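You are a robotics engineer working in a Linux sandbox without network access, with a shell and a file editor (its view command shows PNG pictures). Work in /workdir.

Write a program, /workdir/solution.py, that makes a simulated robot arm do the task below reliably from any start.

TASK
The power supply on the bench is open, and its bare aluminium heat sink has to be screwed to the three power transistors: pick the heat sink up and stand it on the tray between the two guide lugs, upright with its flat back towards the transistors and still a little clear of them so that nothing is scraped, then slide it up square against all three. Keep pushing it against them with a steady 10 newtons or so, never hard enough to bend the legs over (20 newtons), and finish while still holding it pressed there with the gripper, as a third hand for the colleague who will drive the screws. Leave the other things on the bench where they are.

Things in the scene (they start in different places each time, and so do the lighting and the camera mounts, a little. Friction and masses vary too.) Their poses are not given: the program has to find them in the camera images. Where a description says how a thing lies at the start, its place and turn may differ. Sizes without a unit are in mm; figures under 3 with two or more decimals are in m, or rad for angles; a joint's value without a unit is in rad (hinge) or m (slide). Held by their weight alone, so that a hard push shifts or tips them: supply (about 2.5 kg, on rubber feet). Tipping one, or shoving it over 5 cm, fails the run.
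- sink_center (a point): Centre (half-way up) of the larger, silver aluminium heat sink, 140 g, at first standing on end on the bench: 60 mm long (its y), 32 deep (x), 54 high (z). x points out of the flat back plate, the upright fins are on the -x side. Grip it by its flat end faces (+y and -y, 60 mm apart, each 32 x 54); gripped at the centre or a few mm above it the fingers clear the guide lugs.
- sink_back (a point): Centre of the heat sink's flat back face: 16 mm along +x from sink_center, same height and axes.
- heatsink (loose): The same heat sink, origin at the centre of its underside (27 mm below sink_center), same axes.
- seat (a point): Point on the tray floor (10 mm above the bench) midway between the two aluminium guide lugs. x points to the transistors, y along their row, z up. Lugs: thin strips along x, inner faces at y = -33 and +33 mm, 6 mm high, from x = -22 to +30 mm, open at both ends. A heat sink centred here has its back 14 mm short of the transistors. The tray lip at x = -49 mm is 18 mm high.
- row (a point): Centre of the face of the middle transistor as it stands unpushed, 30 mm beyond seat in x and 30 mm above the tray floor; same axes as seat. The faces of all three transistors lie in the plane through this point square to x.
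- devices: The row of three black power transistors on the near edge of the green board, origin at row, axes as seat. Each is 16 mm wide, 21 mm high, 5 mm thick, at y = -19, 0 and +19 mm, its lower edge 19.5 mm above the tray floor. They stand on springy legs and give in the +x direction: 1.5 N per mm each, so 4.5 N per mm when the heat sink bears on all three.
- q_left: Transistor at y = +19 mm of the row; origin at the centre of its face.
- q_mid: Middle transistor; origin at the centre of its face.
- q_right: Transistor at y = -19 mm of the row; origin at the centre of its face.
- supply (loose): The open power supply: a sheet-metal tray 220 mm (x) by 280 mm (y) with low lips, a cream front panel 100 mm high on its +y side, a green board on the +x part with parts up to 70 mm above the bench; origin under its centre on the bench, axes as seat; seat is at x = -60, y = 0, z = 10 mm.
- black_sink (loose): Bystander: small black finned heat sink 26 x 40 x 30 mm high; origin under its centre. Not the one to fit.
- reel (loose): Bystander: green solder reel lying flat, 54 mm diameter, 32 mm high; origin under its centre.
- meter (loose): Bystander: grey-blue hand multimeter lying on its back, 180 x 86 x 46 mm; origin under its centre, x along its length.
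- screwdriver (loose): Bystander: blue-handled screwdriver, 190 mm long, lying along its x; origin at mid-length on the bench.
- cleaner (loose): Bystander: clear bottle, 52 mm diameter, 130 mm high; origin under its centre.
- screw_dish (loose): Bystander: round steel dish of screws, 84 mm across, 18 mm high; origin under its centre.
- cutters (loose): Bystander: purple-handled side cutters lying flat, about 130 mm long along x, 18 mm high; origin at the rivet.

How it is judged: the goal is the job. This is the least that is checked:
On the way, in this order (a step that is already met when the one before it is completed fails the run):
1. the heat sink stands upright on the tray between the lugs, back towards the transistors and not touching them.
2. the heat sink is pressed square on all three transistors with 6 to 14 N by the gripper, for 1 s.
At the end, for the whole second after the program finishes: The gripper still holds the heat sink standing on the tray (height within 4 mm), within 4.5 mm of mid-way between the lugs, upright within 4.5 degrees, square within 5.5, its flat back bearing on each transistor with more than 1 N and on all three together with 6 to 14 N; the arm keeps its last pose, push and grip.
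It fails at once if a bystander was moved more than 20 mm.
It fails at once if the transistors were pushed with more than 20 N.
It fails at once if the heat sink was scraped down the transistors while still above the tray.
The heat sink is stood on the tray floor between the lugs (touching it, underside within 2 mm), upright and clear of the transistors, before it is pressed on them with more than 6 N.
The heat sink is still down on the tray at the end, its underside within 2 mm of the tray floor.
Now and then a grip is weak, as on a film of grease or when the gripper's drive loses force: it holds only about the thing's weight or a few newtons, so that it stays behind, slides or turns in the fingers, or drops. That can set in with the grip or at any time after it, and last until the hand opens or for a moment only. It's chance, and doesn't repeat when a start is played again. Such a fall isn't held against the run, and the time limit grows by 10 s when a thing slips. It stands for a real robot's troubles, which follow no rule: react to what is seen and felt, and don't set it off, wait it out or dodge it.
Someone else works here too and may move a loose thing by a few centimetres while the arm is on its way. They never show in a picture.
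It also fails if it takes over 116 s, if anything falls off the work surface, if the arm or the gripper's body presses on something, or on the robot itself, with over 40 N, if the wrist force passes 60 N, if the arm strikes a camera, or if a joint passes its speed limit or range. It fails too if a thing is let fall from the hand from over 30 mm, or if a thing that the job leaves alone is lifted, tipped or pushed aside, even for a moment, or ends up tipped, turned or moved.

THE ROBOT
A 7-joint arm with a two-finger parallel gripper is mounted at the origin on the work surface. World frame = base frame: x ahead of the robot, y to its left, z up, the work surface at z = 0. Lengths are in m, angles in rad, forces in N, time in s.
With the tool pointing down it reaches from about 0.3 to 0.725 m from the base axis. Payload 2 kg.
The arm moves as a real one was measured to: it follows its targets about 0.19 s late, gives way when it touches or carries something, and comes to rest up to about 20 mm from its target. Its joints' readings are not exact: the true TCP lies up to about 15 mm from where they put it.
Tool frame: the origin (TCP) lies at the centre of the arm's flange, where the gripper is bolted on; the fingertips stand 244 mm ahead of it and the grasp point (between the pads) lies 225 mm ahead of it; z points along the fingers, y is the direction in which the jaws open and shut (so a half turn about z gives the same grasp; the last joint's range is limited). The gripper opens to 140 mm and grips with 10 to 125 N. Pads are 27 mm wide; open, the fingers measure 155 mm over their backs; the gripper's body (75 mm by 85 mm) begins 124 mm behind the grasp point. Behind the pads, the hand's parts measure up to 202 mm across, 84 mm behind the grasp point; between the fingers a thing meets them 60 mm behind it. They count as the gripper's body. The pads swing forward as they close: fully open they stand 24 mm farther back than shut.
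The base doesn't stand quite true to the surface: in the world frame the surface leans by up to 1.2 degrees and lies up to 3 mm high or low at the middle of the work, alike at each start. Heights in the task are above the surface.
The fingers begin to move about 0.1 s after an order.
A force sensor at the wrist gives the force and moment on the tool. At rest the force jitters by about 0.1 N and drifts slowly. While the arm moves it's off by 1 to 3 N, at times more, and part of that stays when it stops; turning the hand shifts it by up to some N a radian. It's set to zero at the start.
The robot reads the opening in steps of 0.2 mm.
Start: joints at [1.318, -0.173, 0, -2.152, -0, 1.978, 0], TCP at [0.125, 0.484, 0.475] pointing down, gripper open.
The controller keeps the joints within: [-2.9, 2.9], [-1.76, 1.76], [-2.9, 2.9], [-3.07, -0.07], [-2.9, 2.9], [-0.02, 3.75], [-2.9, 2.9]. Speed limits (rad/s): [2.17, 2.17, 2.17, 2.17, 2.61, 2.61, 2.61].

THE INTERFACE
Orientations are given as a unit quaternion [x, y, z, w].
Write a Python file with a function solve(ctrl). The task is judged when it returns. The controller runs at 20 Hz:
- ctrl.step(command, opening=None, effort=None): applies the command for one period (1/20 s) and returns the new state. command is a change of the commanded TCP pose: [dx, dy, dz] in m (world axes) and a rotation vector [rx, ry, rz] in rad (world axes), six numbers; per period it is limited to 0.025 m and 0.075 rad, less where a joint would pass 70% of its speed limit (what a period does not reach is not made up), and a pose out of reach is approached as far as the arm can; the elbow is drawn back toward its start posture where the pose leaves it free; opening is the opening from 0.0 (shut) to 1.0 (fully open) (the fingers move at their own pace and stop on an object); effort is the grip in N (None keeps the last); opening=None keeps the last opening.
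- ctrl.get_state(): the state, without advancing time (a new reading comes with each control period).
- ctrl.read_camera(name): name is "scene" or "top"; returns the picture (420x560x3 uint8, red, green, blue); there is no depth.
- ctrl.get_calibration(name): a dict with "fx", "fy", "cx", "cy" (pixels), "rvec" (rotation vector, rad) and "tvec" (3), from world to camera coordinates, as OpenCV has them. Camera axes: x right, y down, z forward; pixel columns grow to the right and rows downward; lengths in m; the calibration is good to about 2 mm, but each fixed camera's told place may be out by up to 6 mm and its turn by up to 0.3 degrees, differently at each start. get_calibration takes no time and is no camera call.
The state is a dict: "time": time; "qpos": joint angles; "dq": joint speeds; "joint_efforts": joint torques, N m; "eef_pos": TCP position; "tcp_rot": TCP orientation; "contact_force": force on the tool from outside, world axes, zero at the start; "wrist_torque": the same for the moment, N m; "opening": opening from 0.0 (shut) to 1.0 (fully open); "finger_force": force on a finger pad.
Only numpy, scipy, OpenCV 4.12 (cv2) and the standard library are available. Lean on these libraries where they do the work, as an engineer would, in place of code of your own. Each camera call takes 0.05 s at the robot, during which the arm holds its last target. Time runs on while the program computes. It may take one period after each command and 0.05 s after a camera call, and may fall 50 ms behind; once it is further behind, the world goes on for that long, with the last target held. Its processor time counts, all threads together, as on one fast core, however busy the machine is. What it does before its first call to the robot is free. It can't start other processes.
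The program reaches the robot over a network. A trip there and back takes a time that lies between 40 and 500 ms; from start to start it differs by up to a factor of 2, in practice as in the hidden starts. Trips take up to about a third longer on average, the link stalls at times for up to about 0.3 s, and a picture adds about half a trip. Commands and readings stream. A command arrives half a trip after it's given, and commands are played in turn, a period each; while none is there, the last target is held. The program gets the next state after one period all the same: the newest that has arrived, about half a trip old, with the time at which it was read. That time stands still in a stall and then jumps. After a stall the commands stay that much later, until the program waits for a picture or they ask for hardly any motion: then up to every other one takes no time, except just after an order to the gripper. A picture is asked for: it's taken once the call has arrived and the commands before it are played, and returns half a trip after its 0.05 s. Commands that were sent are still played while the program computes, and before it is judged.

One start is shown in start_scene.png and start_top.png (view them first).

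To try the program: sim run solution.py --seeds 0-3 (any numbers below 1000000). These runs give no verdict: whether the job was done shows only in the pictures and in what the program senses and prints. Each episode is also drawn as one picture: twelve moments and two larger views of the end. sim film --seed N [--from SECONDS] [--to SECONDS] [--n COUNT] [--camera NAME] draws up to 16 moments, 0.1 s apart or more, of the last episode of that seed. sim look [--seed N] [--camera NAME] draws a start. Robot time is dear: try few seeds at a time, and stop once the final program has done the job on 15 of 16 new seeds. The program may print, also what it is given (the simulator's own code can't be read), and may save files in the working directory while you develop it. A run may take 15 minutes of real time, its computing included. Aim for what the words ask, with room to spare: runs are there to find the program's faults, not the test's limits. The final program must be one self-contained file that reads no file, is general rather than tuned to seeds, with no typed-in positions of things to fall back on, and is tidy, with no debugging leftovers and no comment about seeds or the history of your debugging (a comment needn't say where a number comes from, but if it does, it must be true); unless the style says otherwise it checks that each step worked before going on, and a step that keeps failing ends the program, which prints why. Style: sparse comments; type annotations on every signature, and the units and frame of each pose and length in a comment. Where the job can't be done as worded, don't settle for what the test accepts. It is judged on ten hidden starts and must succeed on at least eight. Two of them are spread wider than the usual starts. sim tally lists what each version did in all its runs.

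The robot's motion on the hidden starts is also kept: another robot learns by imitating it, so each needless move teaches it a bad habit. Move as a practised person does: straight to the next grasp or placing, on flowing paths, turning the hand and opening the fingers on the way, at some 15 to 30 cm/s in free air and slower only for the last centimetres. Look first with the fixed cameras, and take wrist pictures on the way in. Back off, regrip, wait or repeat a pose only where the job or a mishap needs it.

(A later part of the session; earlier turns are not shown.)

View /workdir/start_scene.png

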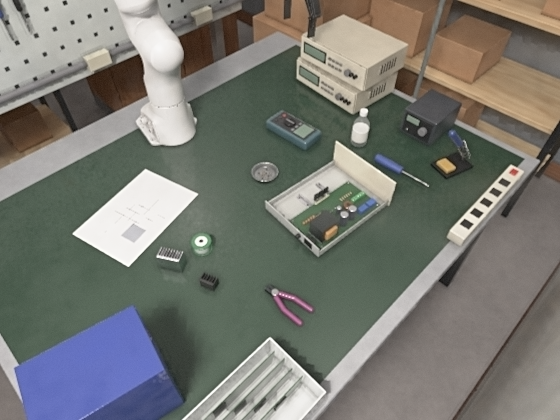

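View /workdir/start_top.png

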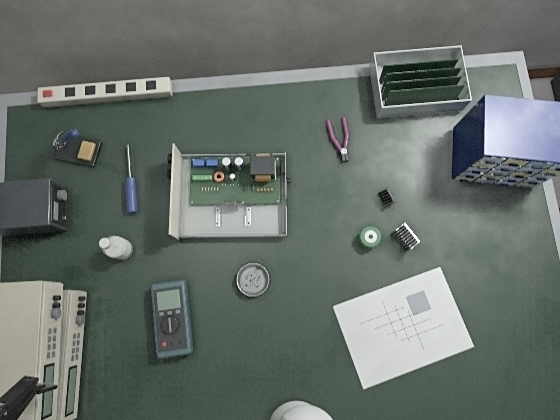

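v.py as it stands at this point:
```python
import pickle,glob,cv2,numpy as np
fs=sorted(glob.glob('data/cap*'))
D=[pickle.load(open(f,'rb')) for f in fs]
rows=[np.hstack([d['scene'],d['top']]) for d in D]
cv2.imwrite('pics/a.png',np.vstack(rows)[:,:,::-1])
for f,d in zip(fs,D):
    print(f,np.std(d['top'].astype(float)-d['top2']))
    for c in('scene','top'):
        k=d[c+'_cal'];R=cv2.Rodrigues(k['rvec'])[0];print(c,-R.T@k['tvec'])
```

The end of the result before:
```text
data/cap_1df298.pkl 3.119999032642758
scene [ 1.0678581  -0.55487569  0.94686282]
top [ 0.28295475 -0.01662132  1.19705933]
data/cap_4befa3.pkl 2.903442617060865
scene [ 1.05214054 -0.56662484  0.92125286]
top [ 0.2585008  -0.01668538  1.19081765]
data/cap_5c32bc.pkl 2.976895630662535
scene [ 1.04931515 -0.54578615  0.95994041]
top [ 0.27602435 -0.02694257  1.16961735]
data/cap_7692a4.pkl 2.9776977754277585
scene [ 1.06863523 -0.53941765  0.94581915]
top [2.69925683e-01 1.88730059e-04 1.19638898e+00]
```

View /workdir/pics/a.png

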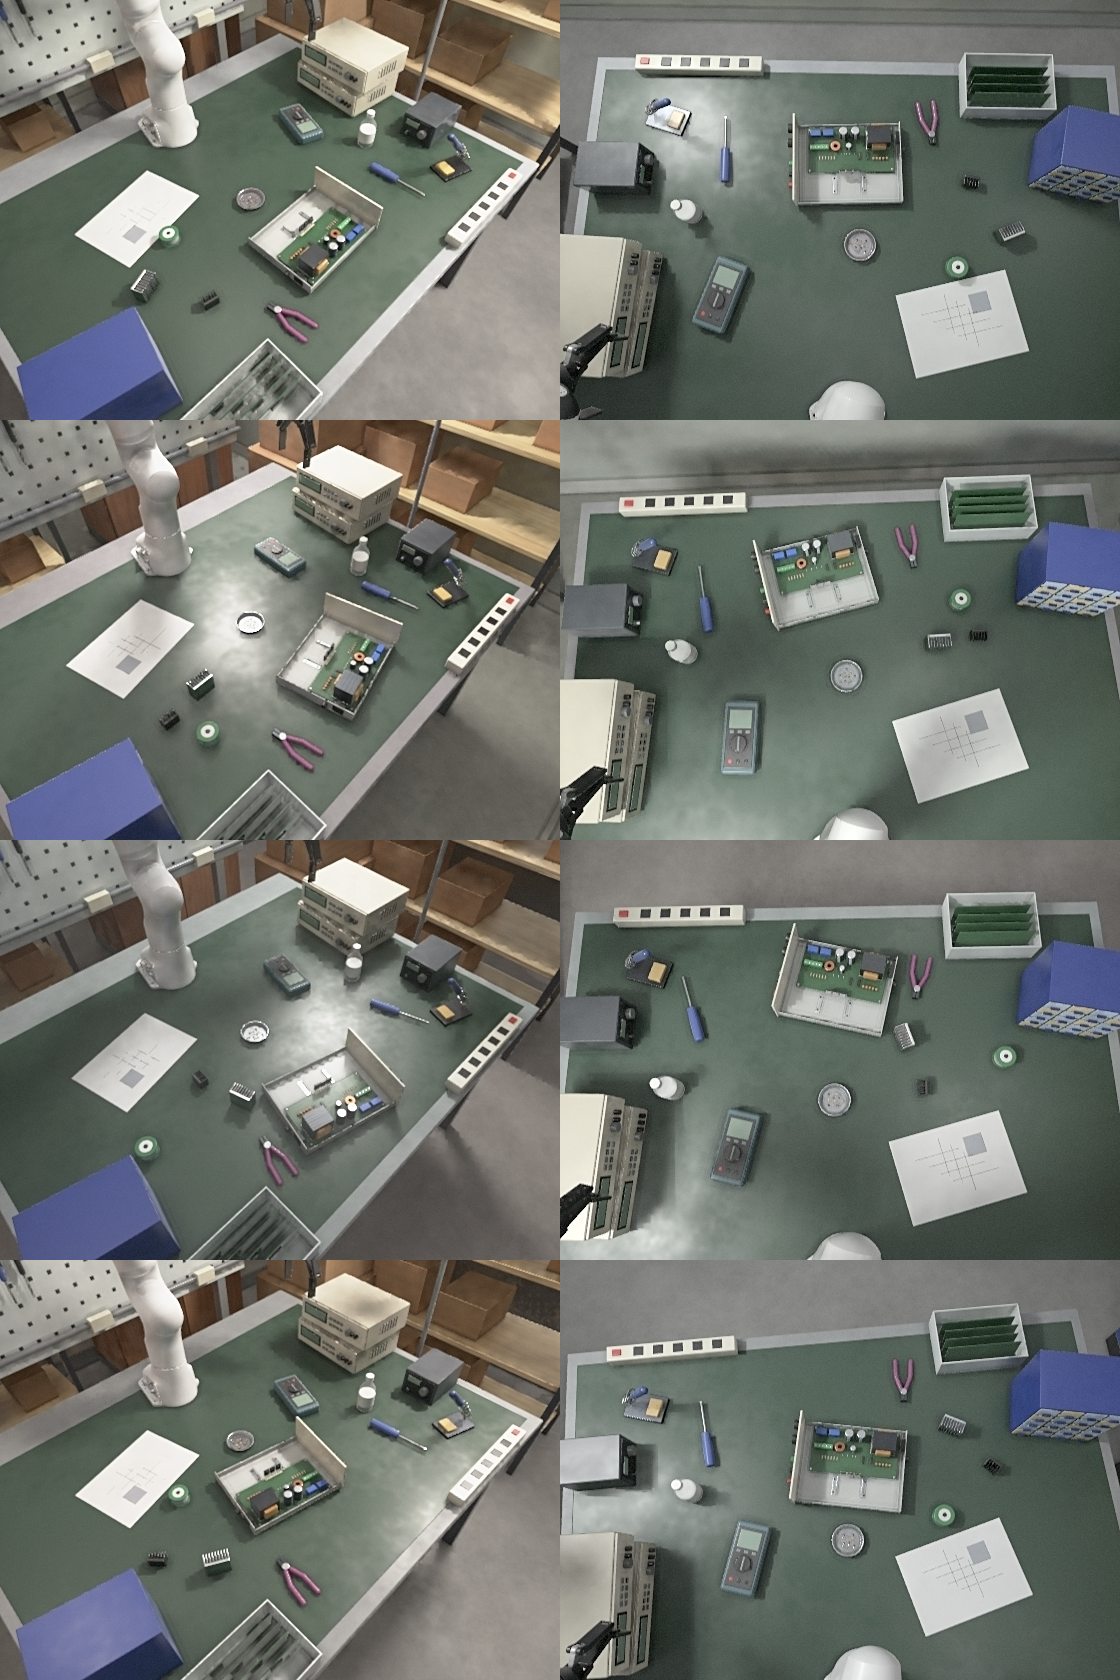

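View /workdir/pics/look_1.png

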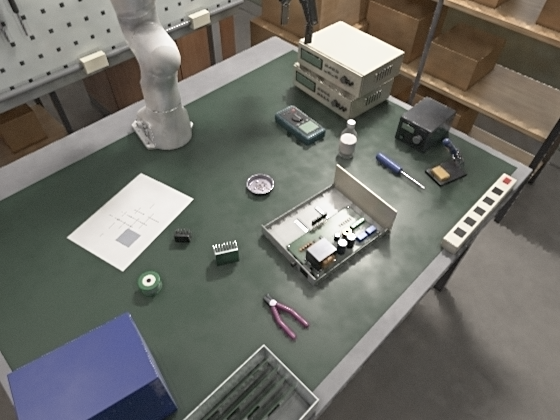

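```bash
cd /workdir; cat > v.py <<'E'
import pickle,glob,cv2,numpy as np
fs=sorted(glob.glob('data/cap*'))
D=[pickle.load(open(f,'rb')) for f in fs]
def crop(im,c,r,s):
    return cv2.resize(im[c[1]-r:c[1]+r,c[0]-r:c[0]+r],None,fx=s,fy=s,interpolation=cv2.INTER_CUBIC)
ss=[(145,285),(200,263),(242,254),(216,300)];st=[(452,232),(379,221),(345,196),(392,165)]
cv2.imwrite('pics/a.png',np.vstack([np.hstack([crop(d['scene'],c,24,8) for d,c in zip(D,ss)]),np.hstack([crop(d['top'],c,24,8) for d,c in zip(D,st)])])[:,:,::-1])
ss=[(315,232),(340,235),(333,250),(280,215)];st=[(288,162),(257,157),(275,140),(290,203)]
cv2.imwrite('pics/b.png',np.vstack([np.hstack([crop(D[i]['scene'],ss[i],75,5),crop(D[i]['top'],st[i],75,5)]) for i in (0,2)])[:,:,::-1])
E
python3 v.py
```

View /workdir/pics/a.png

View /workdir/pics/b.png

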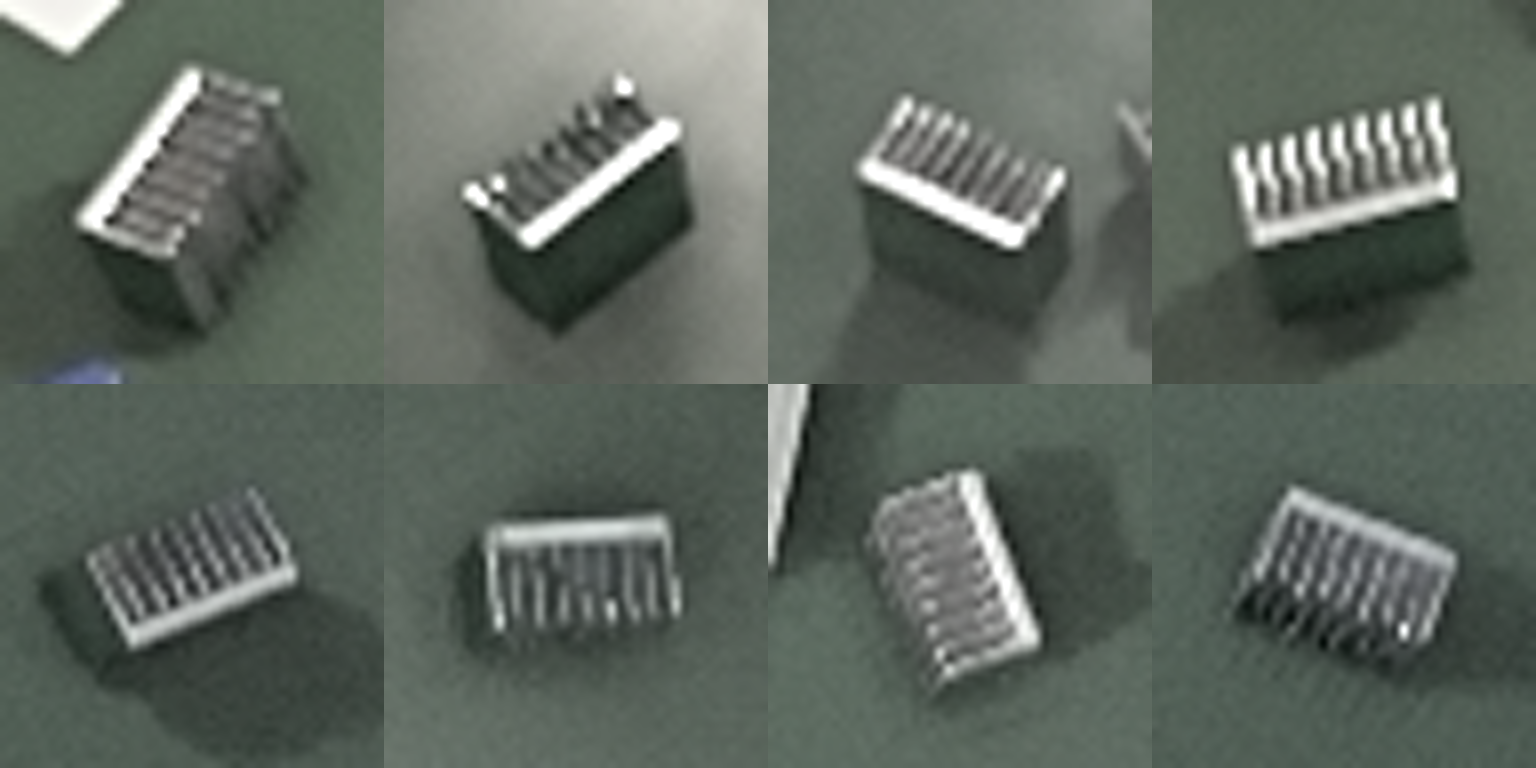

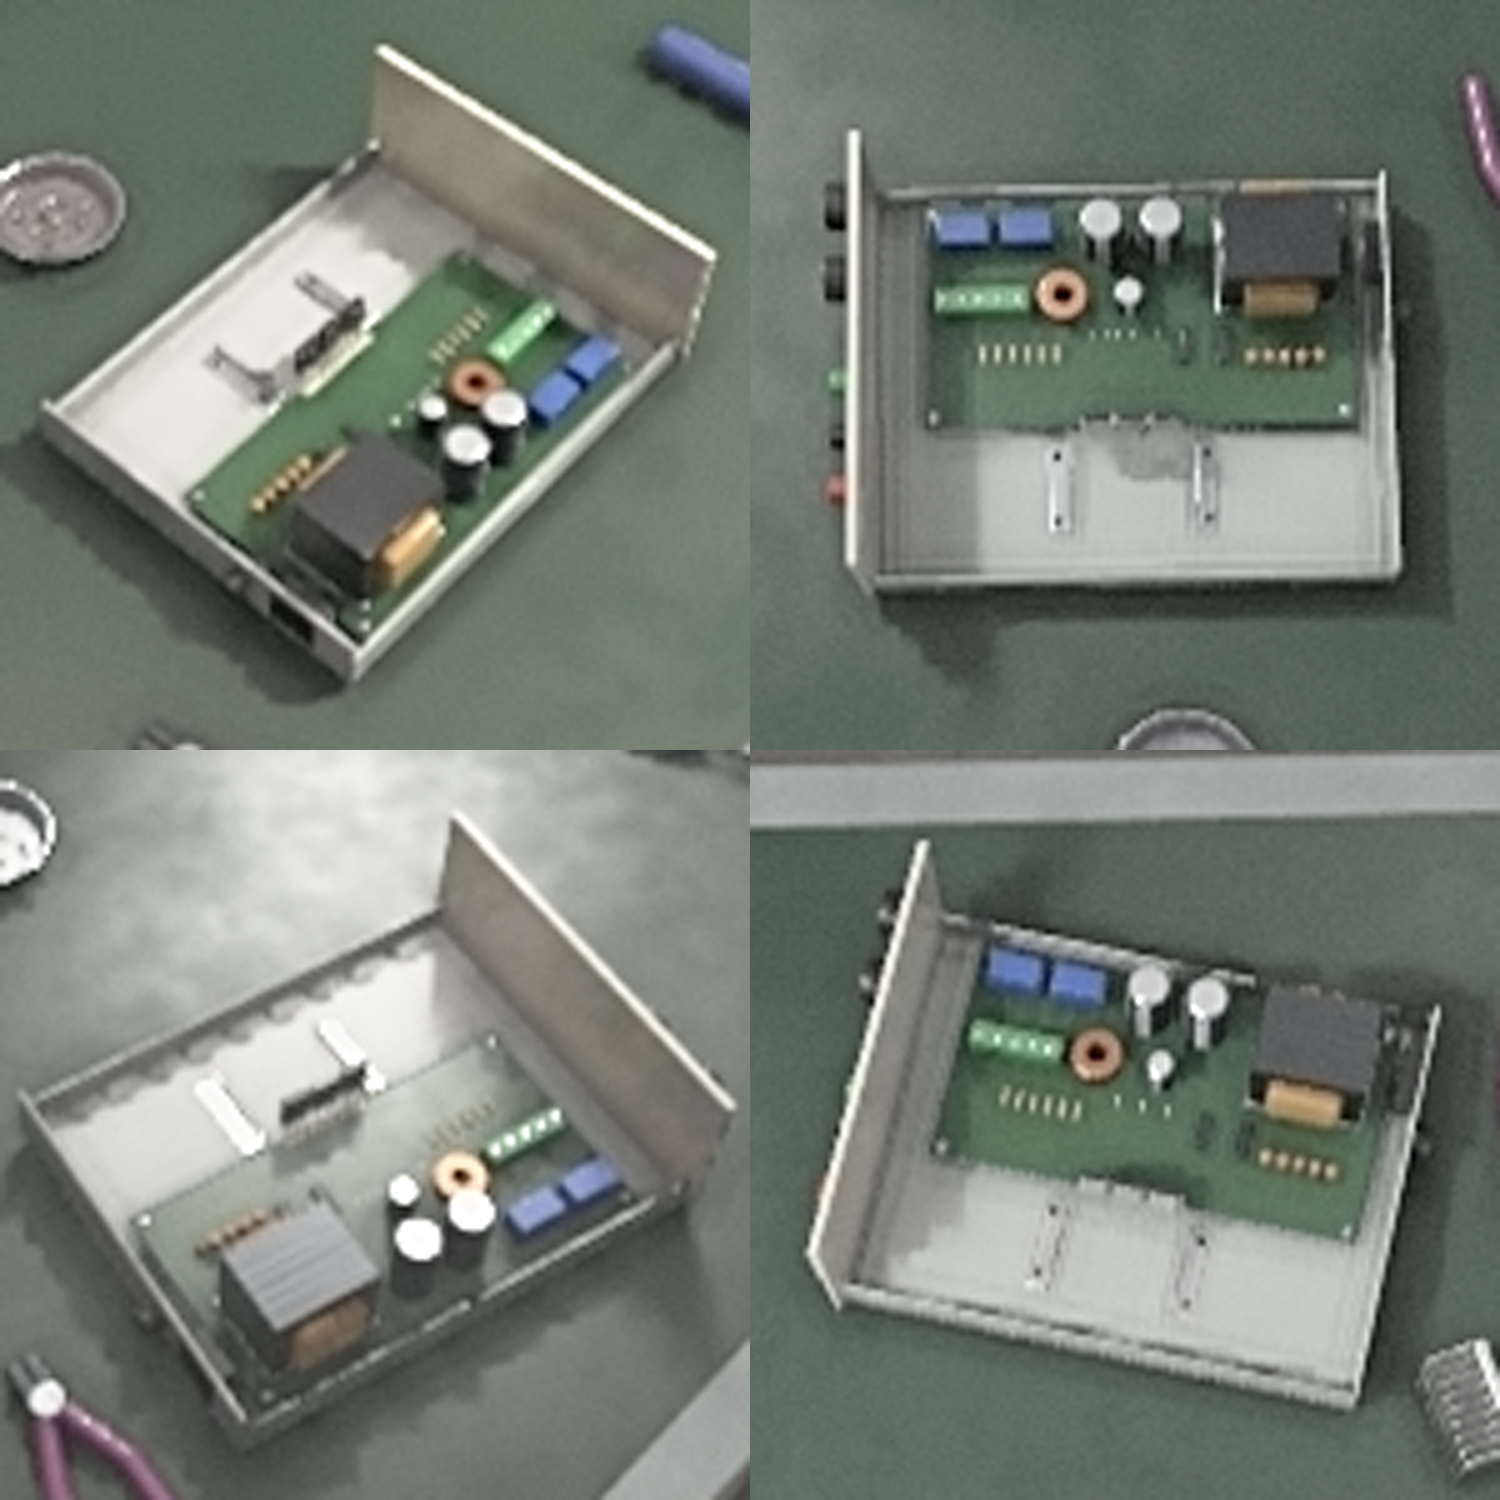

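```bash
cd /workdir; cat > tl.py <<'E'
import pickle,glob,cv2,numpy as np
def P(k):
    K=np.array([[k['fx'],0,k['cx']],[0,k['fy'],k['cy']],[0,0,1]]);return K@np.c_[cv2.Rodrigues(k['rvec'])[0],k['tvec']]
def proj(M,X):
    h=np.asarray(X)@M[:,:3].T+M[:,3];return h[...,:2]/h[...,2:]
def tri(d,a,b):
    X=cv2.triangulatePoints(P(d['scene_cal']),P(d['top_cal']),np.array(a,float),np.array(b,float)).ravel();X=X[:3]/X[3]
    return X,proj(P(d['scene_cal']),X)-a
def crop(im,c,r,s):
    c=np.round(c).astype(int);im=cv2.copyMakeBorder(im,r,r,r,r,0)
    return cv2.resize(im[c[1]:c[1]+2*r,c[0]:c[0]+2*r],None,fx=s,fy=s,interpolation=cv2.INTER_CUBIC)
E
cat > v.py <<'E'
from tl import *
np.set_printoptions(precision=1,suppress=True)
fs=sorted(glob.glob('data/cap*'))
D=[pickle.load(open(f,'rb')) for f in fs]
for d in D: print(d['top_cal']['tvec']*1000)
def u(p,c,r,s,o=(0,0)): return np.array(c)-r+(np.array(p)-o+.5)/s-.5
for i,cs,ct,oy,pts in[(0,(315,232),(288,162),0,dict(pa=((381,48),(853,562)),pb=((714,256),(854,131)),wa=((46,404),(1397,572)),wb=((355,660),(1382,175)),tor=((477,381),(1062,294)),c1=((504,409),(1100,217)),c2=((465,443),(1160,216)),c3=((432,408),(1128,291)),s1=((198,495),(1344,409)),s2=((465,260),(934,417)),b1=((594,356),(963,226)),b2=((557,392),(1026,224)),l1=((303,281),(1058,520)),l2=((217,356),(1209,516)))),
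  (2,(333,250),(275,140),750,dict(pa=((455,816),(812,1253)),pb=((734,1106),(924,843)),wa=((24,1098),(1356,1398)),wb=((245,1420),(1438,1008)),tor=((460,1175),(1096,1054)),c1=((472,1211),(1148,985)),c2=((418,1238),(1208,997)),c3=((404,1189),(1161,1064)),s1=((146,1220),(1346,1231)),s2=((492,1042),(942,1146))))]:
    X={k:tri(D[i],u(a,cs,75,5,(0,oy)),u(b,ct,75,5,(750,oy))) for k,(a,b) in pts.items()}
    ex=X['pb'][0]-X['pa'][0]+X['wb'][0]-X['wa'][0];yaw=np.arctan2(ex[1],ex[0]);c=np.mean([X[k][0] for k in('pa','pb','wa','wb')],0);c[2]=0
    R=cv2.Rodrigues(np.array([0,0,yaw]))[0];print(c*1000,np.degrees(yaw))
    for k,(x,e) in X.items(): print(k,x*1000,R.T@(x-c)*1000,e)
ss=[(145,285),(200,263),(242,254),(216,300)];st=[(452,232),(379,221),(345,196),(392,165)]
for i,(a,b,c,e) in enumerate([((88,220),(132,638),(192,72),(294,572)),((526,240),(666,524),(674,126),(492,536)),((866,168),(1032,642),(1020,240),(968,474)),((1254,238),(1452,562),(1452,188),(1292,494))]):
    A=tri(D[i],u(a,ss[i],24,8,(384*i,0)),u(b,st[i],24,8,(384*i,384)));B=tri(D[i],u(c,ss[i],24,8,(384*i,0)),u(e,st[i],24,8,(384*i,384)))
    print(A[0]*1000,B[0]*1000,A[1],B[1],np.linalg.norm(A[0]-B[0])*1000)
E
python3 v.py
```

```text
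[   1.8  506.4 1121.1]
[  22.9  519.3 1102.2]
[   0.1  523.9 1081.9]
[  42.1  525.6 1107.3]
[636.2   5.7   0. ] 2.071221373046819
pa [516.2 140.2 102.7] [-115.1  138.8  102.7] [-0.2  0.1]
pb [744.7 149.8 103.2] [113.6 140.1 103.2] [-0.2  0.1]
wa [ 531.3 -136.9   34.8] [-110.  -138.8   34.8] [-0.8  0.1]
wb [ 752.8 -130.3   33.3] [ 111.5 -140.1   33.3] [-0.3  0.1]
tor [682.   43.1  32.9] [47.1 35.8 32.9] [-0.3  0.1]
c1 [715.6  22.1  60.1] [79.9 13.6 60.1] [-0.  0.]
c2 [716.2  -9.8  61.5] [ 79.4 -18.4  61.5] [-0.1  0. ]
c3 [681.    6.9  41.6] [44.8 -0.4 41.6] [-0.1  0. ]
s1 [ 623.5 -111.1   19.8] [ -16.9 -116.2   19.8] [-0.2  0. ]
s2 [615.1 111.7  21.6] [-17.3 106.7  21.6] [-0.4  0.1]
b1 [717.8  97.8  39.1] [84.9 89.1 39.1] [-0.3  0.1]
b2 [719.5  63.7  39.6] [85.3 54.9 39.6] [-0.4  0.1]
l1 [558.7  40.8  14.4] [-76.2  37.8  14.4] [ 0.7 -0.2]
l2 [563.4 -38.3  18.2] [-74.4 -41.4  18.2] [-0.5  0.1]
[700.1  -1.    0. ] -14.083369683299503
pa [623.9 160.9 111.1] [-113.3  138.5  111.1] [ 0.6 -0.2]
pb [843.9 106.  111.8] [113.5 138.8 111.8] [ 0.2 -0.1]
wa [ 560.3 -108.7   42.4] [-109.4 -138.5   42.4] [ 0.1 -0. ]
wb [ 772.2 -162.2   47.1] [ 109.2 -138.8   47.1] [ 0.7 -0.2]
tor [753.7  21.5  42.3] [46.5 34.9 42.3] [ 0.7 -0.2]
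c1 [780.2  -7.7  69.5] [79.3 13.  69.5] [ 0.6 -0.2]
c2 [771.9 -39.2  70.3] [ 79.  -19.6  70.3] [ 0.7 -0.2]
c3 [742.5 -13.   53.4] [44.1 -1.3 53.4] [ 0.5 -0.1]
s1 [ 654.3 -109.1   29.9] [ -18.1 -116.    29.9] [ 0.6 -0.1]
s2 [707.6 106.   34.4] [-18.7 105.6  34.4] [ 0.3 -0.1]
[ 432.7 -426.    -3.5] [ 456.1 -416.3   98.4] [ 6.3 -0.3] [-8.4 -0. ] 105.01608499135128
[ 494.9 -274.7   36.8] [ 493.8 -216.2   38.7] [ 0.9 -0.1] [ 0.3 -0. ] 58.488547937260186
[ 527.4 -190.1   60.9] [ 582.7 -173.    61.4] [ 0.7 -0.1] [ 0.8 -0.1] 57.84417179224808
[ 616.6 -342.4   55.9] [ 645.2 -292.3   58.2] [ 0.1 -0. ] [-0.1  0. ] 57.72973036676024
```

```bash
cd /workdir; cat > t1.py <<'E'
import numpy as np, cv2, pickle
from scipy.spatial.transform import Rotation as Ro
def solve(ctrl):
    s=ctrl.get_state(); L=[];I=[]
    cur=np.r_[s['eef_pos'],1.318]
    def step(d,**k):
        s=ctrl.step([d[0],d[1],d[2],0,0,d[3]],**k); cur[:]+=d; L.append((cur.copy(),s)); return s
    def go(t,T,**k):
        a=cur.copy();n=int(T*20)
        for i in range(1,n+1):
            u=i/n; u=u*u*(3-2*u); step(a+(np.array(t)-a)*u-cur,**k)
    def wait(T,**k):
        for i in range(int(T*20)): s=step(np.zeros(4),**k)
    def pic(tag):
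        d={'tag':tag}
        for c in('scene','top'): d[c]=ctrl.read_camera(c); d[c+'_cal']=ctrl.get_calibration(c)
        d['state']=s=ctrl.get_state(); I.append(d)
        print(tag,s['time'],cur.round(4),(s['eef_pos']-cur[:3]).round(4),Ro.from_quat(s['tcp_rot']).as_euler('xyz',True).round(2),s['contact_force'].round(2),s['opening'],s['finger_force'])
    pic('start')
    x,y,a=.6197,-.3108,np.radians(-29.8)
    go([.45,.1,.45,.4],1.8,opening=.72);go([x,y,.33,a],2.2);wait(1);pic('pre')
    go([x,y,.26,a],1);wait(1);pic('low')
    wait(1.2,opening=0,effort=60);pic('grip')
    go([x,y,.36,a],1);wait(.6);pic('lift')
    go([.58,-.15,.36,0],1.2);wait(.6);pic('mid')
    go([.49,0,.36,0],1.2);wait(.6);pic('over')
    go([.49,0,.305,0],1);wait(.6);pic('hover')
    for d in([0,.004,0,0],[0,-.008,0,0],[0,.004,0,0],[.004,0,0,0],[-.004,0,0,0]):
        go(cur+d,.4);wait(.8)
    pickle.dump((L,I),open('/workdir/data/t1.pkl','wb'))
E
python3 - <<'E'
from tl import *
d=pickle.load(open(sorted(glob.glob('data/cap*'))[3],'rb'))
print(proj(P(d['top_cal']),[.49,0,.01]))
E
sim run t1.py --seeds 2
```

```text
[281.84318735 225.70437392]
seed 2: ran (32.4 s)
  peaks (forces smoothed over 0.04 s; joint_speed as a share of its limit): {'wrist_N': 6.21, 'joint_speed': 0.31}; upsets: ['heatsink was moved 19 mm at 4.7 s']
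  printed:
    start 0.9083 [0.1251 0.4843 0.4733 1.318 ] [ 0. -0.  0.] [-180.      0.2    75.52] [ 0.05  0.08 -0.08] 0.9999428571428571 0.0
    pre 7.1333 [ 0.6197 -0.3108  0.33   -0.5201] [-0.0016  0.0011 -0.0066] [-179.55   -0.58  -28.81] [-1.12 -0.51  0.02] 0.7198285714285714 0.0
    low 10.3 [ 0.6197 -0.3108  0.26   -0.5201] [ 0.0002  0.     -0.0039] [-179.65    0.81  -28.85] [-0.97 -0.61 -0.01] 0.7198285714285714 0.0
    grip 12.75 [ 0.6197 -0.3108  0.26   -0.5201] [ 0.0003 -0.001  -0.0041] [-179.74    0.62  -28.9 ] [-1.5  -0.67  1.98] 0.0114 31.7369471704842
    lift 15.6083 [ 0.6197 -0.3108  0.36   -0.5201] [ 0.0007  0.0001 -0.0095] [-179.45   -0.42  -28.76] [-0.97  0.02 -1.49] 0.009771428571428572 26.234016337889084
    mid 18.7 [ 0.58 -0.15  0.36  0.  ] [ 0.0061 -0.0011 -0.0085] [-178.88    1.16   -1.24] [-0.56 -0.64 -1.58] 0.009771428571428572 26.211104285257534
    over 21.7667 [0.49 0.   0.36 0.  ] [ 0.0049 -0.0022 -0.0067] [179.84   1.55   1.38] [-0.56 -0.42 -1.67] 0.009771428571428572 26.20983313050626
    hover 24.5167 [0.49  0.    0.305 0.   ] [-0.0004 -0.0017  0.0034] [-179.78    0.76    1.15] [-1.37 -0.3   1.53] 0.004885714285714286 12.609677663358525
seed 2 drawn, picture: /workdir/pics/film_5_2.png
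1 run
```

View /workdir/pics/film_5_2.png

```bash
cd /workdir; cat > v.py <<'E'
from tl import *
from scipy.spatial.transform import Rotation as Ro
L,I=pickle.load(open('data/t1.pkl','rb'))
rows=[]
for d in I[1:]:
    s=d['state'];g=s['eef_pos']+Ro.from_quat(s['tcp_rot']).apply([0,0,.19])
    rows.append(np.vstack([crop(d[c],proj(P(d[c+'_cal']),g),55,4) for c in('scene','top')]))
cv2.imwrite('pics/a.png',np.hstack(rows[:4])[:,:,::-1]);cv2.imwrite('pics/b.png',np.hstack(rows[4:])[:,:,::-1])
E
python3 v.py
```

View /workdir/pics/a.png

View /workdir/pics/b.png

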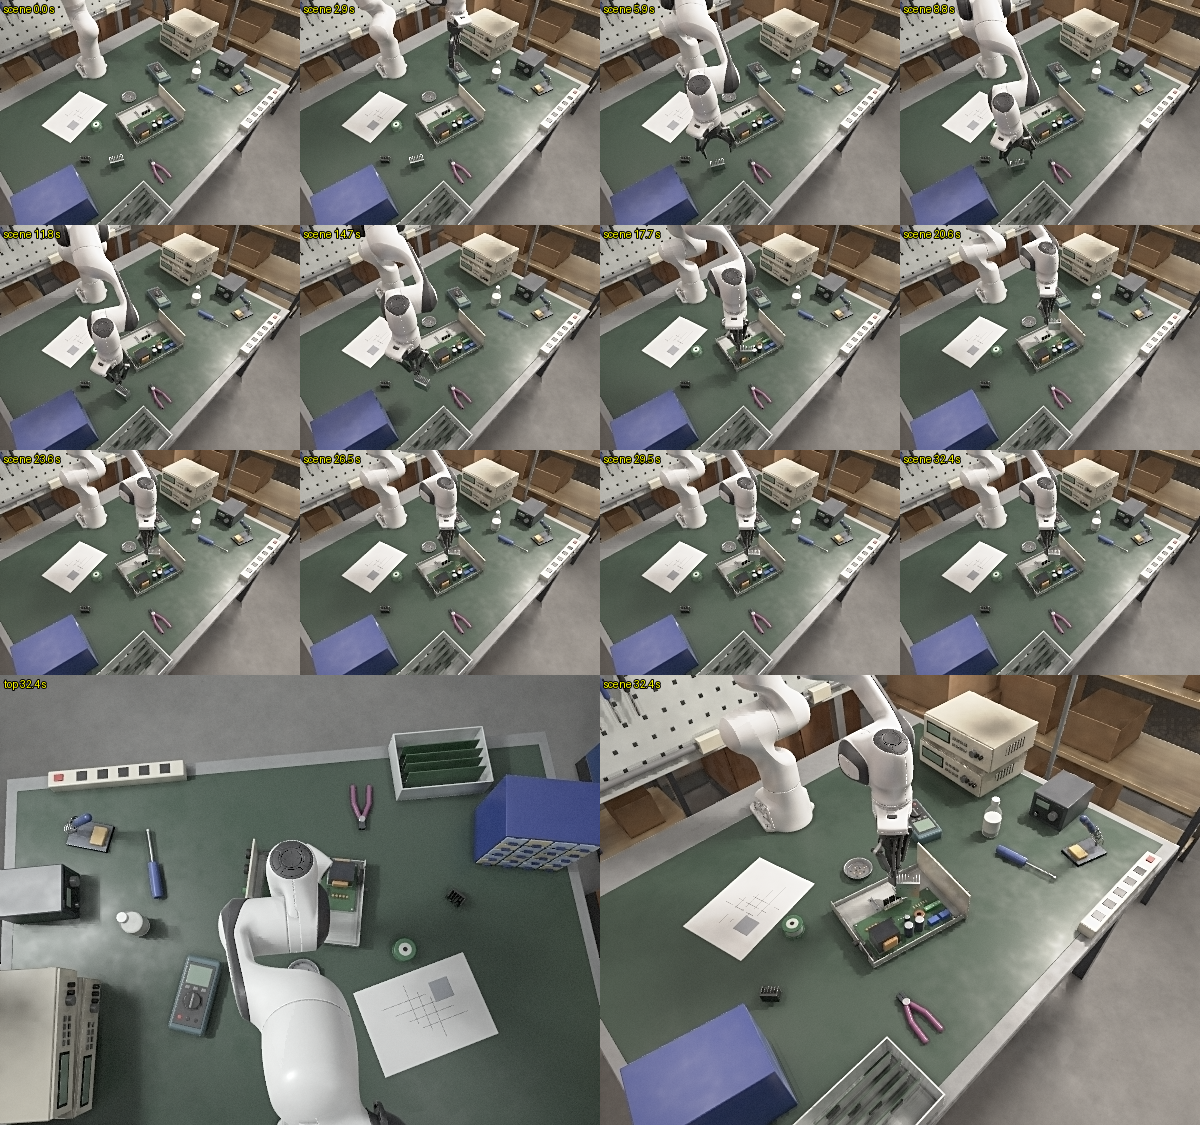

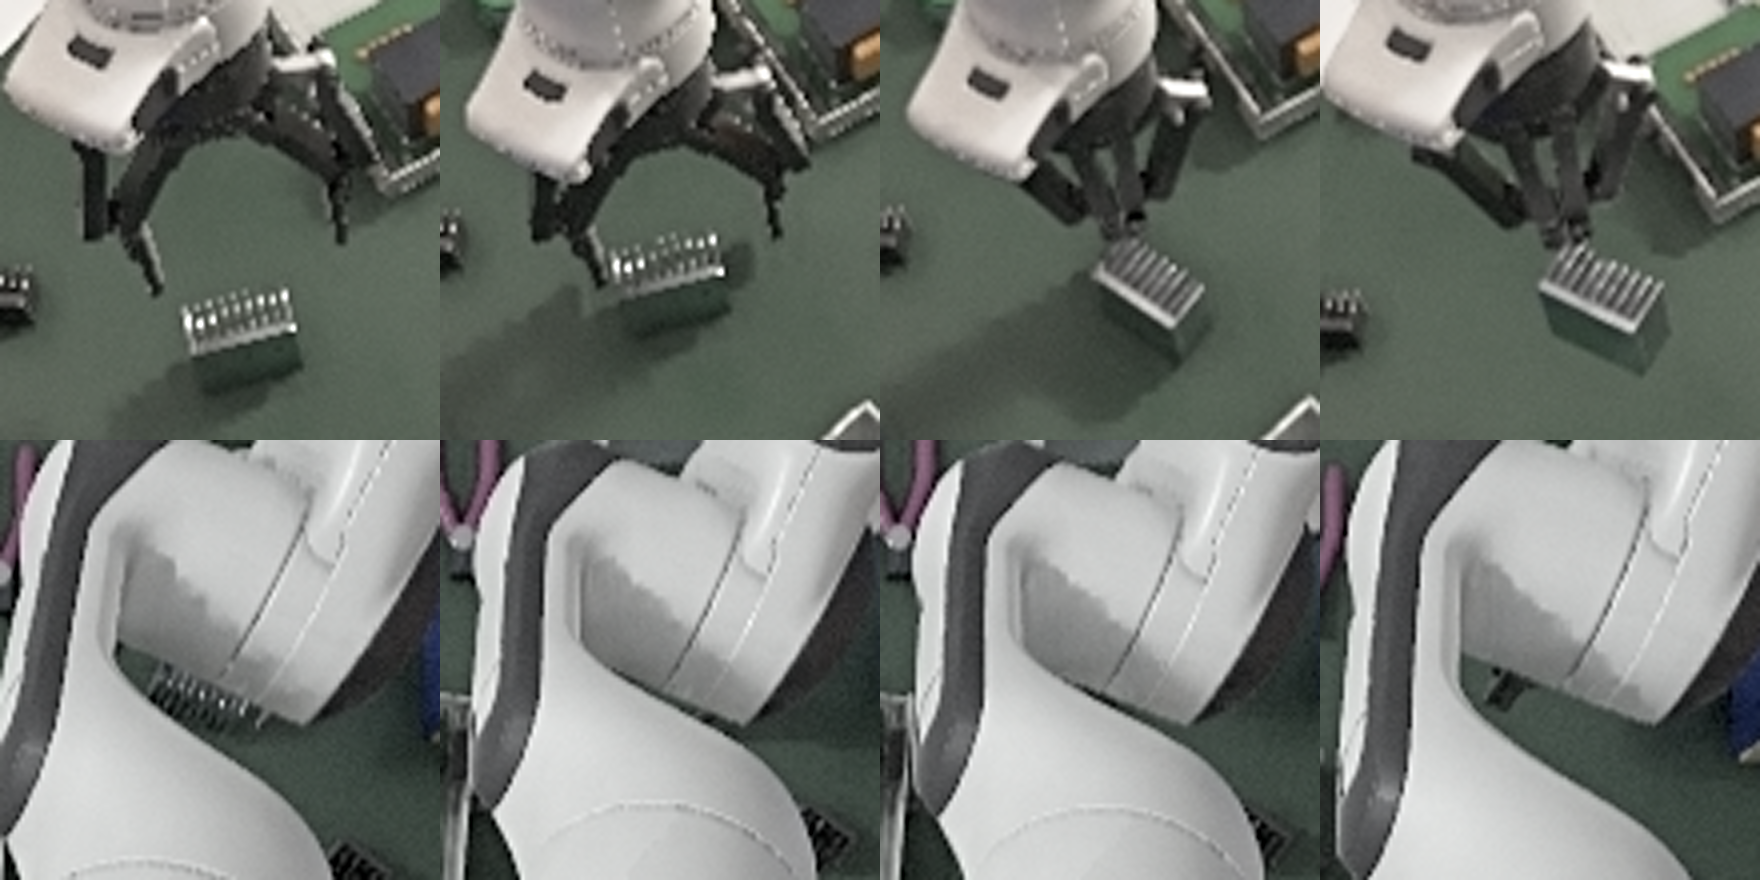

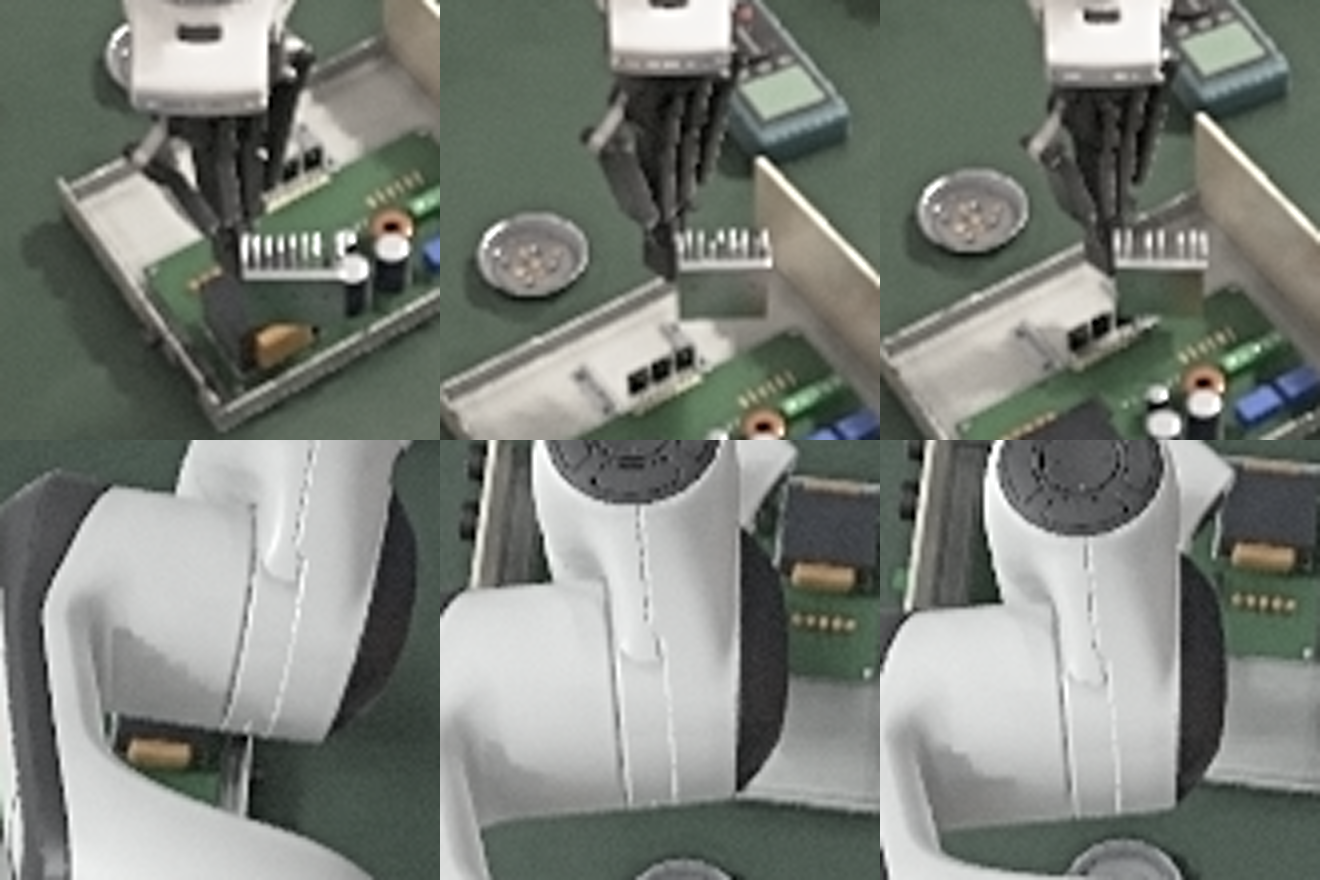

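```bash
cd /workdir; cat >> tl.py <<'E'
def plot(series,fn='pics/p.png',W=1500,H=230):
    out=[]
    for name,t,Y in series:
        Y=np.asarray(Y,float).reshape(len(t),-1);t=np.asarray(t);im=np.full((H,W,3),255,np.uint8)
        lo,hi=Y.min(),Y.max()+1e-9;sy=lambda y:H-12-(y-lo)/(hi-lo)*(H-24);sx=lambda x:50+(x-t[0])/(t[-1]-t[0])*(W-60)
        st=10**np.floor(np.log10((hi-lo)/2.5));st*=2 if (hi-lo)/st>12 else 1
        for y in np.arange(np.ceil(lo/st)*st,hi,st):
            cv2.line(im,(50,int(sy(y))),(W,int(sy(y))),(225,)*3);cv2.putText(im,'%g'%round(y,5),(0,int(sy(y))+4),0,.38,(0,0,0))
        for x in np.arange(np.ceil(t[0]),t[-1]):
            cv2.line(im,(int(sx(x)),0),(int(sx(x)),H),(225,)*3);cv2.putText(im,'%d'%x,(int(sx(x)),H-2),0,.38,(0,0,0))
        for y,c in zip(Y.T,[(0,0,220),(0,160,0),(220,0,0),(0,160,200),(200,0,200),(160,160,0),(0,0,0)]):
            cv2.polylines(im,[np.c_[sx(t),sy(y)].astype(np.int32)],False,c,1,cv2.LINE_AA)
        cv2.putText(im,name,(60,14),0,.5,(0,0,0));im[-1]=0;out.append(im)
    cv2.imwrite(fn,np.vstack(out))
E
cat > v.py <<'E'
from tl import *
from scipy.spatial.transform import Rotation as Ro
np.set_printoptions(precision=2,suppress=True,linewidth=170)
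L,I=pickle.load(open('data/t1.pkl','rb'))
t=np.array([s['time'] for c,s in L]);C=np.array([c for c,s in L]);p=np.array([s['eef_pos'] for c,s in L]);R=Ro.from_quat([s['tcp_rot'] for c,s in L])
g=p+R.apply([0,0,.225]);gc=C[:,:3]-[0,0,.225]
Rc=Ro.from_euler('z',C[:,3])*Ro.from_euler('x',np.pi)
er=np.degrees((R*Rc.inv()).as_rotvec())
plot([('gp err',t,np.clip((g-gc)*1000,-20,20)),('rot err',t,np.clip(er,-3,3)),('F',t,[s['contact_force'] for c,s in L]),('M',t,[s['wrist_torque'] for c,s in L]),('op',t,[[s['opening']*140,s['finger_force']] for c,s in L])])
for i in range(len(L)-135,len(L),3): print(round(t[i],2),(gc[i]-gc[-1])*1000,(g[i]-gc[-1])*1000,er[i],L[i][1]['qpos']*1000-L[-135][1]['qpos']*1000)
E
python3 v.py
```

View /workdir/pics/p.png

```text
22.63 [0.   0.   1.54] [-3.37 -2.78 39.53] [-0.14  1.09  1.32] [0. 0. 0. 0. 0. 0. 0.]
22.77 [0. 0. 0.] [-4.66 -2.34 30.62] [-0.07  0.98  1.29] [  4.95  10.01  -4.55 -15.05   0.    26.87   0.99]
22.93 [0. 0. 0.] [-5.44 -1.71 16.82] [0.07 1.01 1.24] [ 10.76  32.91 -10.21 -29.03  -0.    63.11   2.04]
23.1 [0. 0. 0.] [-5.69 -1.27  4.59] [0.21 1.12 1.18] [ 16.16  56.77 -15.86 -36.84  -0.    92.7    2.66]
23.25 [0. 0. 0.] [-3.65 -0.66  3.43] [0.22 0.8  1.2 ] [ 21.44  60.45 -20.01 -37.26   0.   102.25   3.56]
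24.56 [0.   0.17 0.  ] [-3.39 -0.91  3.44] [0.21 0.76 1.15] [ 39.45  60.55 -38.44 -37.28  -0.   103.17   3.96]
24.67 [0. 2. 0.] [-3.39 -0.9   3.43] [0.21 0.76 1.15] [ 39.45  60.56 -38.43 -37.29   0.   103.16   3.96]
24.82 [0.   3.83 0.  ] [-3.39 -0.9   3.43] [0.21 0.76 1.15] [ 39.46  60.57 -38.43 -37.29   0.   103.17   3.96]
25.01 [0. 4. 0.] [-3.39 -0.89  3.45] [0.21 0.76 1.15] [ 39.7   60.53 -38.65 -37.29   0.01 103.16   3.98]
25.06 [0. 4. 0.] [-3.39 -0.85  3.44] [0.21 0.76 1.15] [ 40.26  60.54 -39.12 -37.29   0.01 103.16   4.02]
25.32 [0. 4. 0.] [-2.85  0.92  3.37] [0.21 0.67 1.12] [ 46.77  61.03 -41.99 -37.29  -0.   105.15   8.16]
25.42 [0. 4. 0.] [-2.55  1.93  3.34] [0.21 0.63 1.12] [ 49.94  61.29 -43.08 -37.29   0.   106.26  10.22]
25.54 [0. 4. 0.] [-2.4   2.4   3.35] [0.2  0.6  1.12] [ 52.36  61.37 -44.54 -37.27  -0.01 106.73  11.19]
25.77 [0.   3.66 0.  ] [-2.4   2.33  3.34] [0.2  0.6  1.11] [ 56.65  61.39 -48.94 -37.27  -0.01 106.75  11.24]
25.88 [0. 0. 0.] [-2.41  2.36  3.34] [0.2  0.6  1.12] [ 58.99  61.39 -51.22 -37.28  -0.   106.75  11.24]
26.08 [ 0.   -3.66  0.  ] [-2.41  2.36  3.33] [0.2  0.6  1.12] [ 62.62  61.38 -54.82 -37.28  -0.02 106.75  11.24]
26.22 [ 0. -4.  0.] [-2.41  2.36  3.33] [0.2  0.6  1.12] [ 65.29  61.38 -57.48 -37.29   0.01 106.75  11.22]
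26.33 [ 0. -4.  0.] [-2.42  2.23  3.33] [0.19 0.6  1.11] [ 67.04  61.38 -59.48 -37.29  -0.   106.74  11.24]
26.48 [ 0. -4.  0.] [-2.41  0.67  3.32] [0.19 0.6  0.93] [ 68.04  61.39 -63.66 -37.29  -0.01 106.75  11.24]
26.64 [ 0. -4.  0.] [-2.41 -2.55  3.33] [0.19 0.6  0.55] [ 68.05  61.37 -70.23 -37.28  -0.01 106.74  11.23]
26.83 [ 0. -4.  0.] [-2.42 -4.14  3.33] [0.19 0.6  0.36] [ 68.06  61.38 -73.48 -37.28  -0.   106.74  11.23]
26.93 [ 0.   -3.83  0.  ] [-2.44 -4.09  3.32] [0.19 0.61 0.37] [ 68.44  61.39 -73.77 -37.29   0.   106.73  11.24]
27.11 [ 0. -2.  0.] [-2.42 -4.08  3.33] [0.19 0.6  0.37] [ 69.94  61.4  -75.25 -37.27  -0.   106.75  11.24]
27.26 [ 0.   -0.17  0.  ] [-2.43 -4.07  3.32] [0.19 0.6  0.37] [ 71.39  61.39 -76.66 -37.3   -0.   106.75  11.23]
27.43 [0. 0. 0.] [-2.43 -4.08  3.32] [0.19 0.6  0.37] [ 73.03  61.39 -78.29 -37.29  -0.01 106.76  11.24]
27.55 [0. 0. 0.] [-2.43 -4.04  3.33] [0.19 0.6  0.38] [ 74.08  61.38 -79.28 -37.28   0.   106.73  11.23]
27.7 [0. 0. 0.] [-2.4  -3.53  3.33] [0.18 0.6  0.44] [ 75.82  61.37 -79.97 -37.29  -0.01 106.82  11.24]
27.88 [0. 0. 0.] [-2.19 -1.88  3.33] [0.18 0.57 0.63] [ 79.2   61.51 -79.97 -37.28  -0.01 107.5   11.23]
28.02 [0. 0. 0.] [-2.12 -1.01  3.33] [0.18 0.56 0.73] [ 81.38  61.55 -80.35 -37.29  -0.02 107.74  11.24]
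28.14 [0.17 0.   0.  ] [-2.12 -1.03  3.33] [0.18 0.56 0.73] [ 82.3   61.54 -81.3  -37.28  -0.   107.74  11.23]
28.31 [2. 0. 0.] [-2.11 -1.01  3.33] [0.18 0.56 0.73] [ 83.6   61.54 -82.55 -37.28   0.02 107.75  11.24]
28.48 [3.83 0.   0.  ] [-2.12 -1.03  3.33] [0.18 0.56 0.73] [ 84.85  61.54 -83.84 -37.28   0.01 107.73  11.23]
28.61 [4. 0. 0.] [-2.12 -1.02  3.33] [0.18 0.56 0.73] [ 85.81  61.55 -84.79 -37.28  -0.   107.73  11.23]
28.75 [4. 0. 0.] [-2.13 -1.02  3.32] [0.18 0.56 0.73] [ 86.79  61.57 -85.75 -37.29  -0.01 107.73  11.24]
28.88 [4. 0. 0.] [-2.1  -1.02  3.33] [0.18 0.55 0.73] [ 87.6   61.57 -86.56 -37.27  -0.   107.79  11.24]
29.06 [4. 0. 0.] [-1.97 -0.98  3.29] [0.18 0.53 0.74] [ 88.79  61.73 -87.65 -37.28   0.   108.33  11.24]
29.21 [4. 0. 0.] [-1.97 -0.98  3.28] [0.18 0.53 0.74] [ 89.92  61.74 -88.78 -37.3   -0.01 108.35  11.23]
29.38 [3.83 0.   0.  ] [-1.96 -0.97  3.29] [0.18 0.53 0.74] [ 91.09  61.73 -89.93 -37.29   0.   108.36  11.24]
29.52 [2. 0. 0.] [-1.95 -0.97  3.29] [0.18 0.53 0.74] [ 91.89  61.74 -90.73 -37.27   0.01 108.38  11.23]
29.68 [0.17 0.   0.  ] [-1.96 -0.97  3.29] [0.18 0.53 0.74] [ 92.7   61.73 -91.53 -37.27   0.   108.36  11.24]
29.82 [0. 0. 0.] [-1.96 -0.97  3.29] [0.18 0.53 0.74] [ 93.17  61.74 -92.   -37.28   0.01 108.38  11.24]
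29.94 [0. 0. 0.] [-1.95 -0.98  3.3 ] [0.17 0.53 0.74] [ 93.58  61.73 -92.41 -37.27  -0.01 108.36  11.25]
30.13 [0. 0. 0.] [-1.95 -0.98  3.3 ] [0.17 0.53 0.74] [ 94.32  61.73 -93.14 -37.28  -0.01 108.38  11.24]
30.23 [0. 0. 0.] [-1.96 -0.97  3.29] [0.17 0.53 0.74] [ 94.71  61.73 -93.52 -37.28  -0.   108.37  11.24]
30.42 [0. 0. 0.] [-1.96 -0.98  3.29] [0.17 0.53 0.74] [ 95.54  61.74 -94.36 -37.28  -0.01 108.37  11.23]
```

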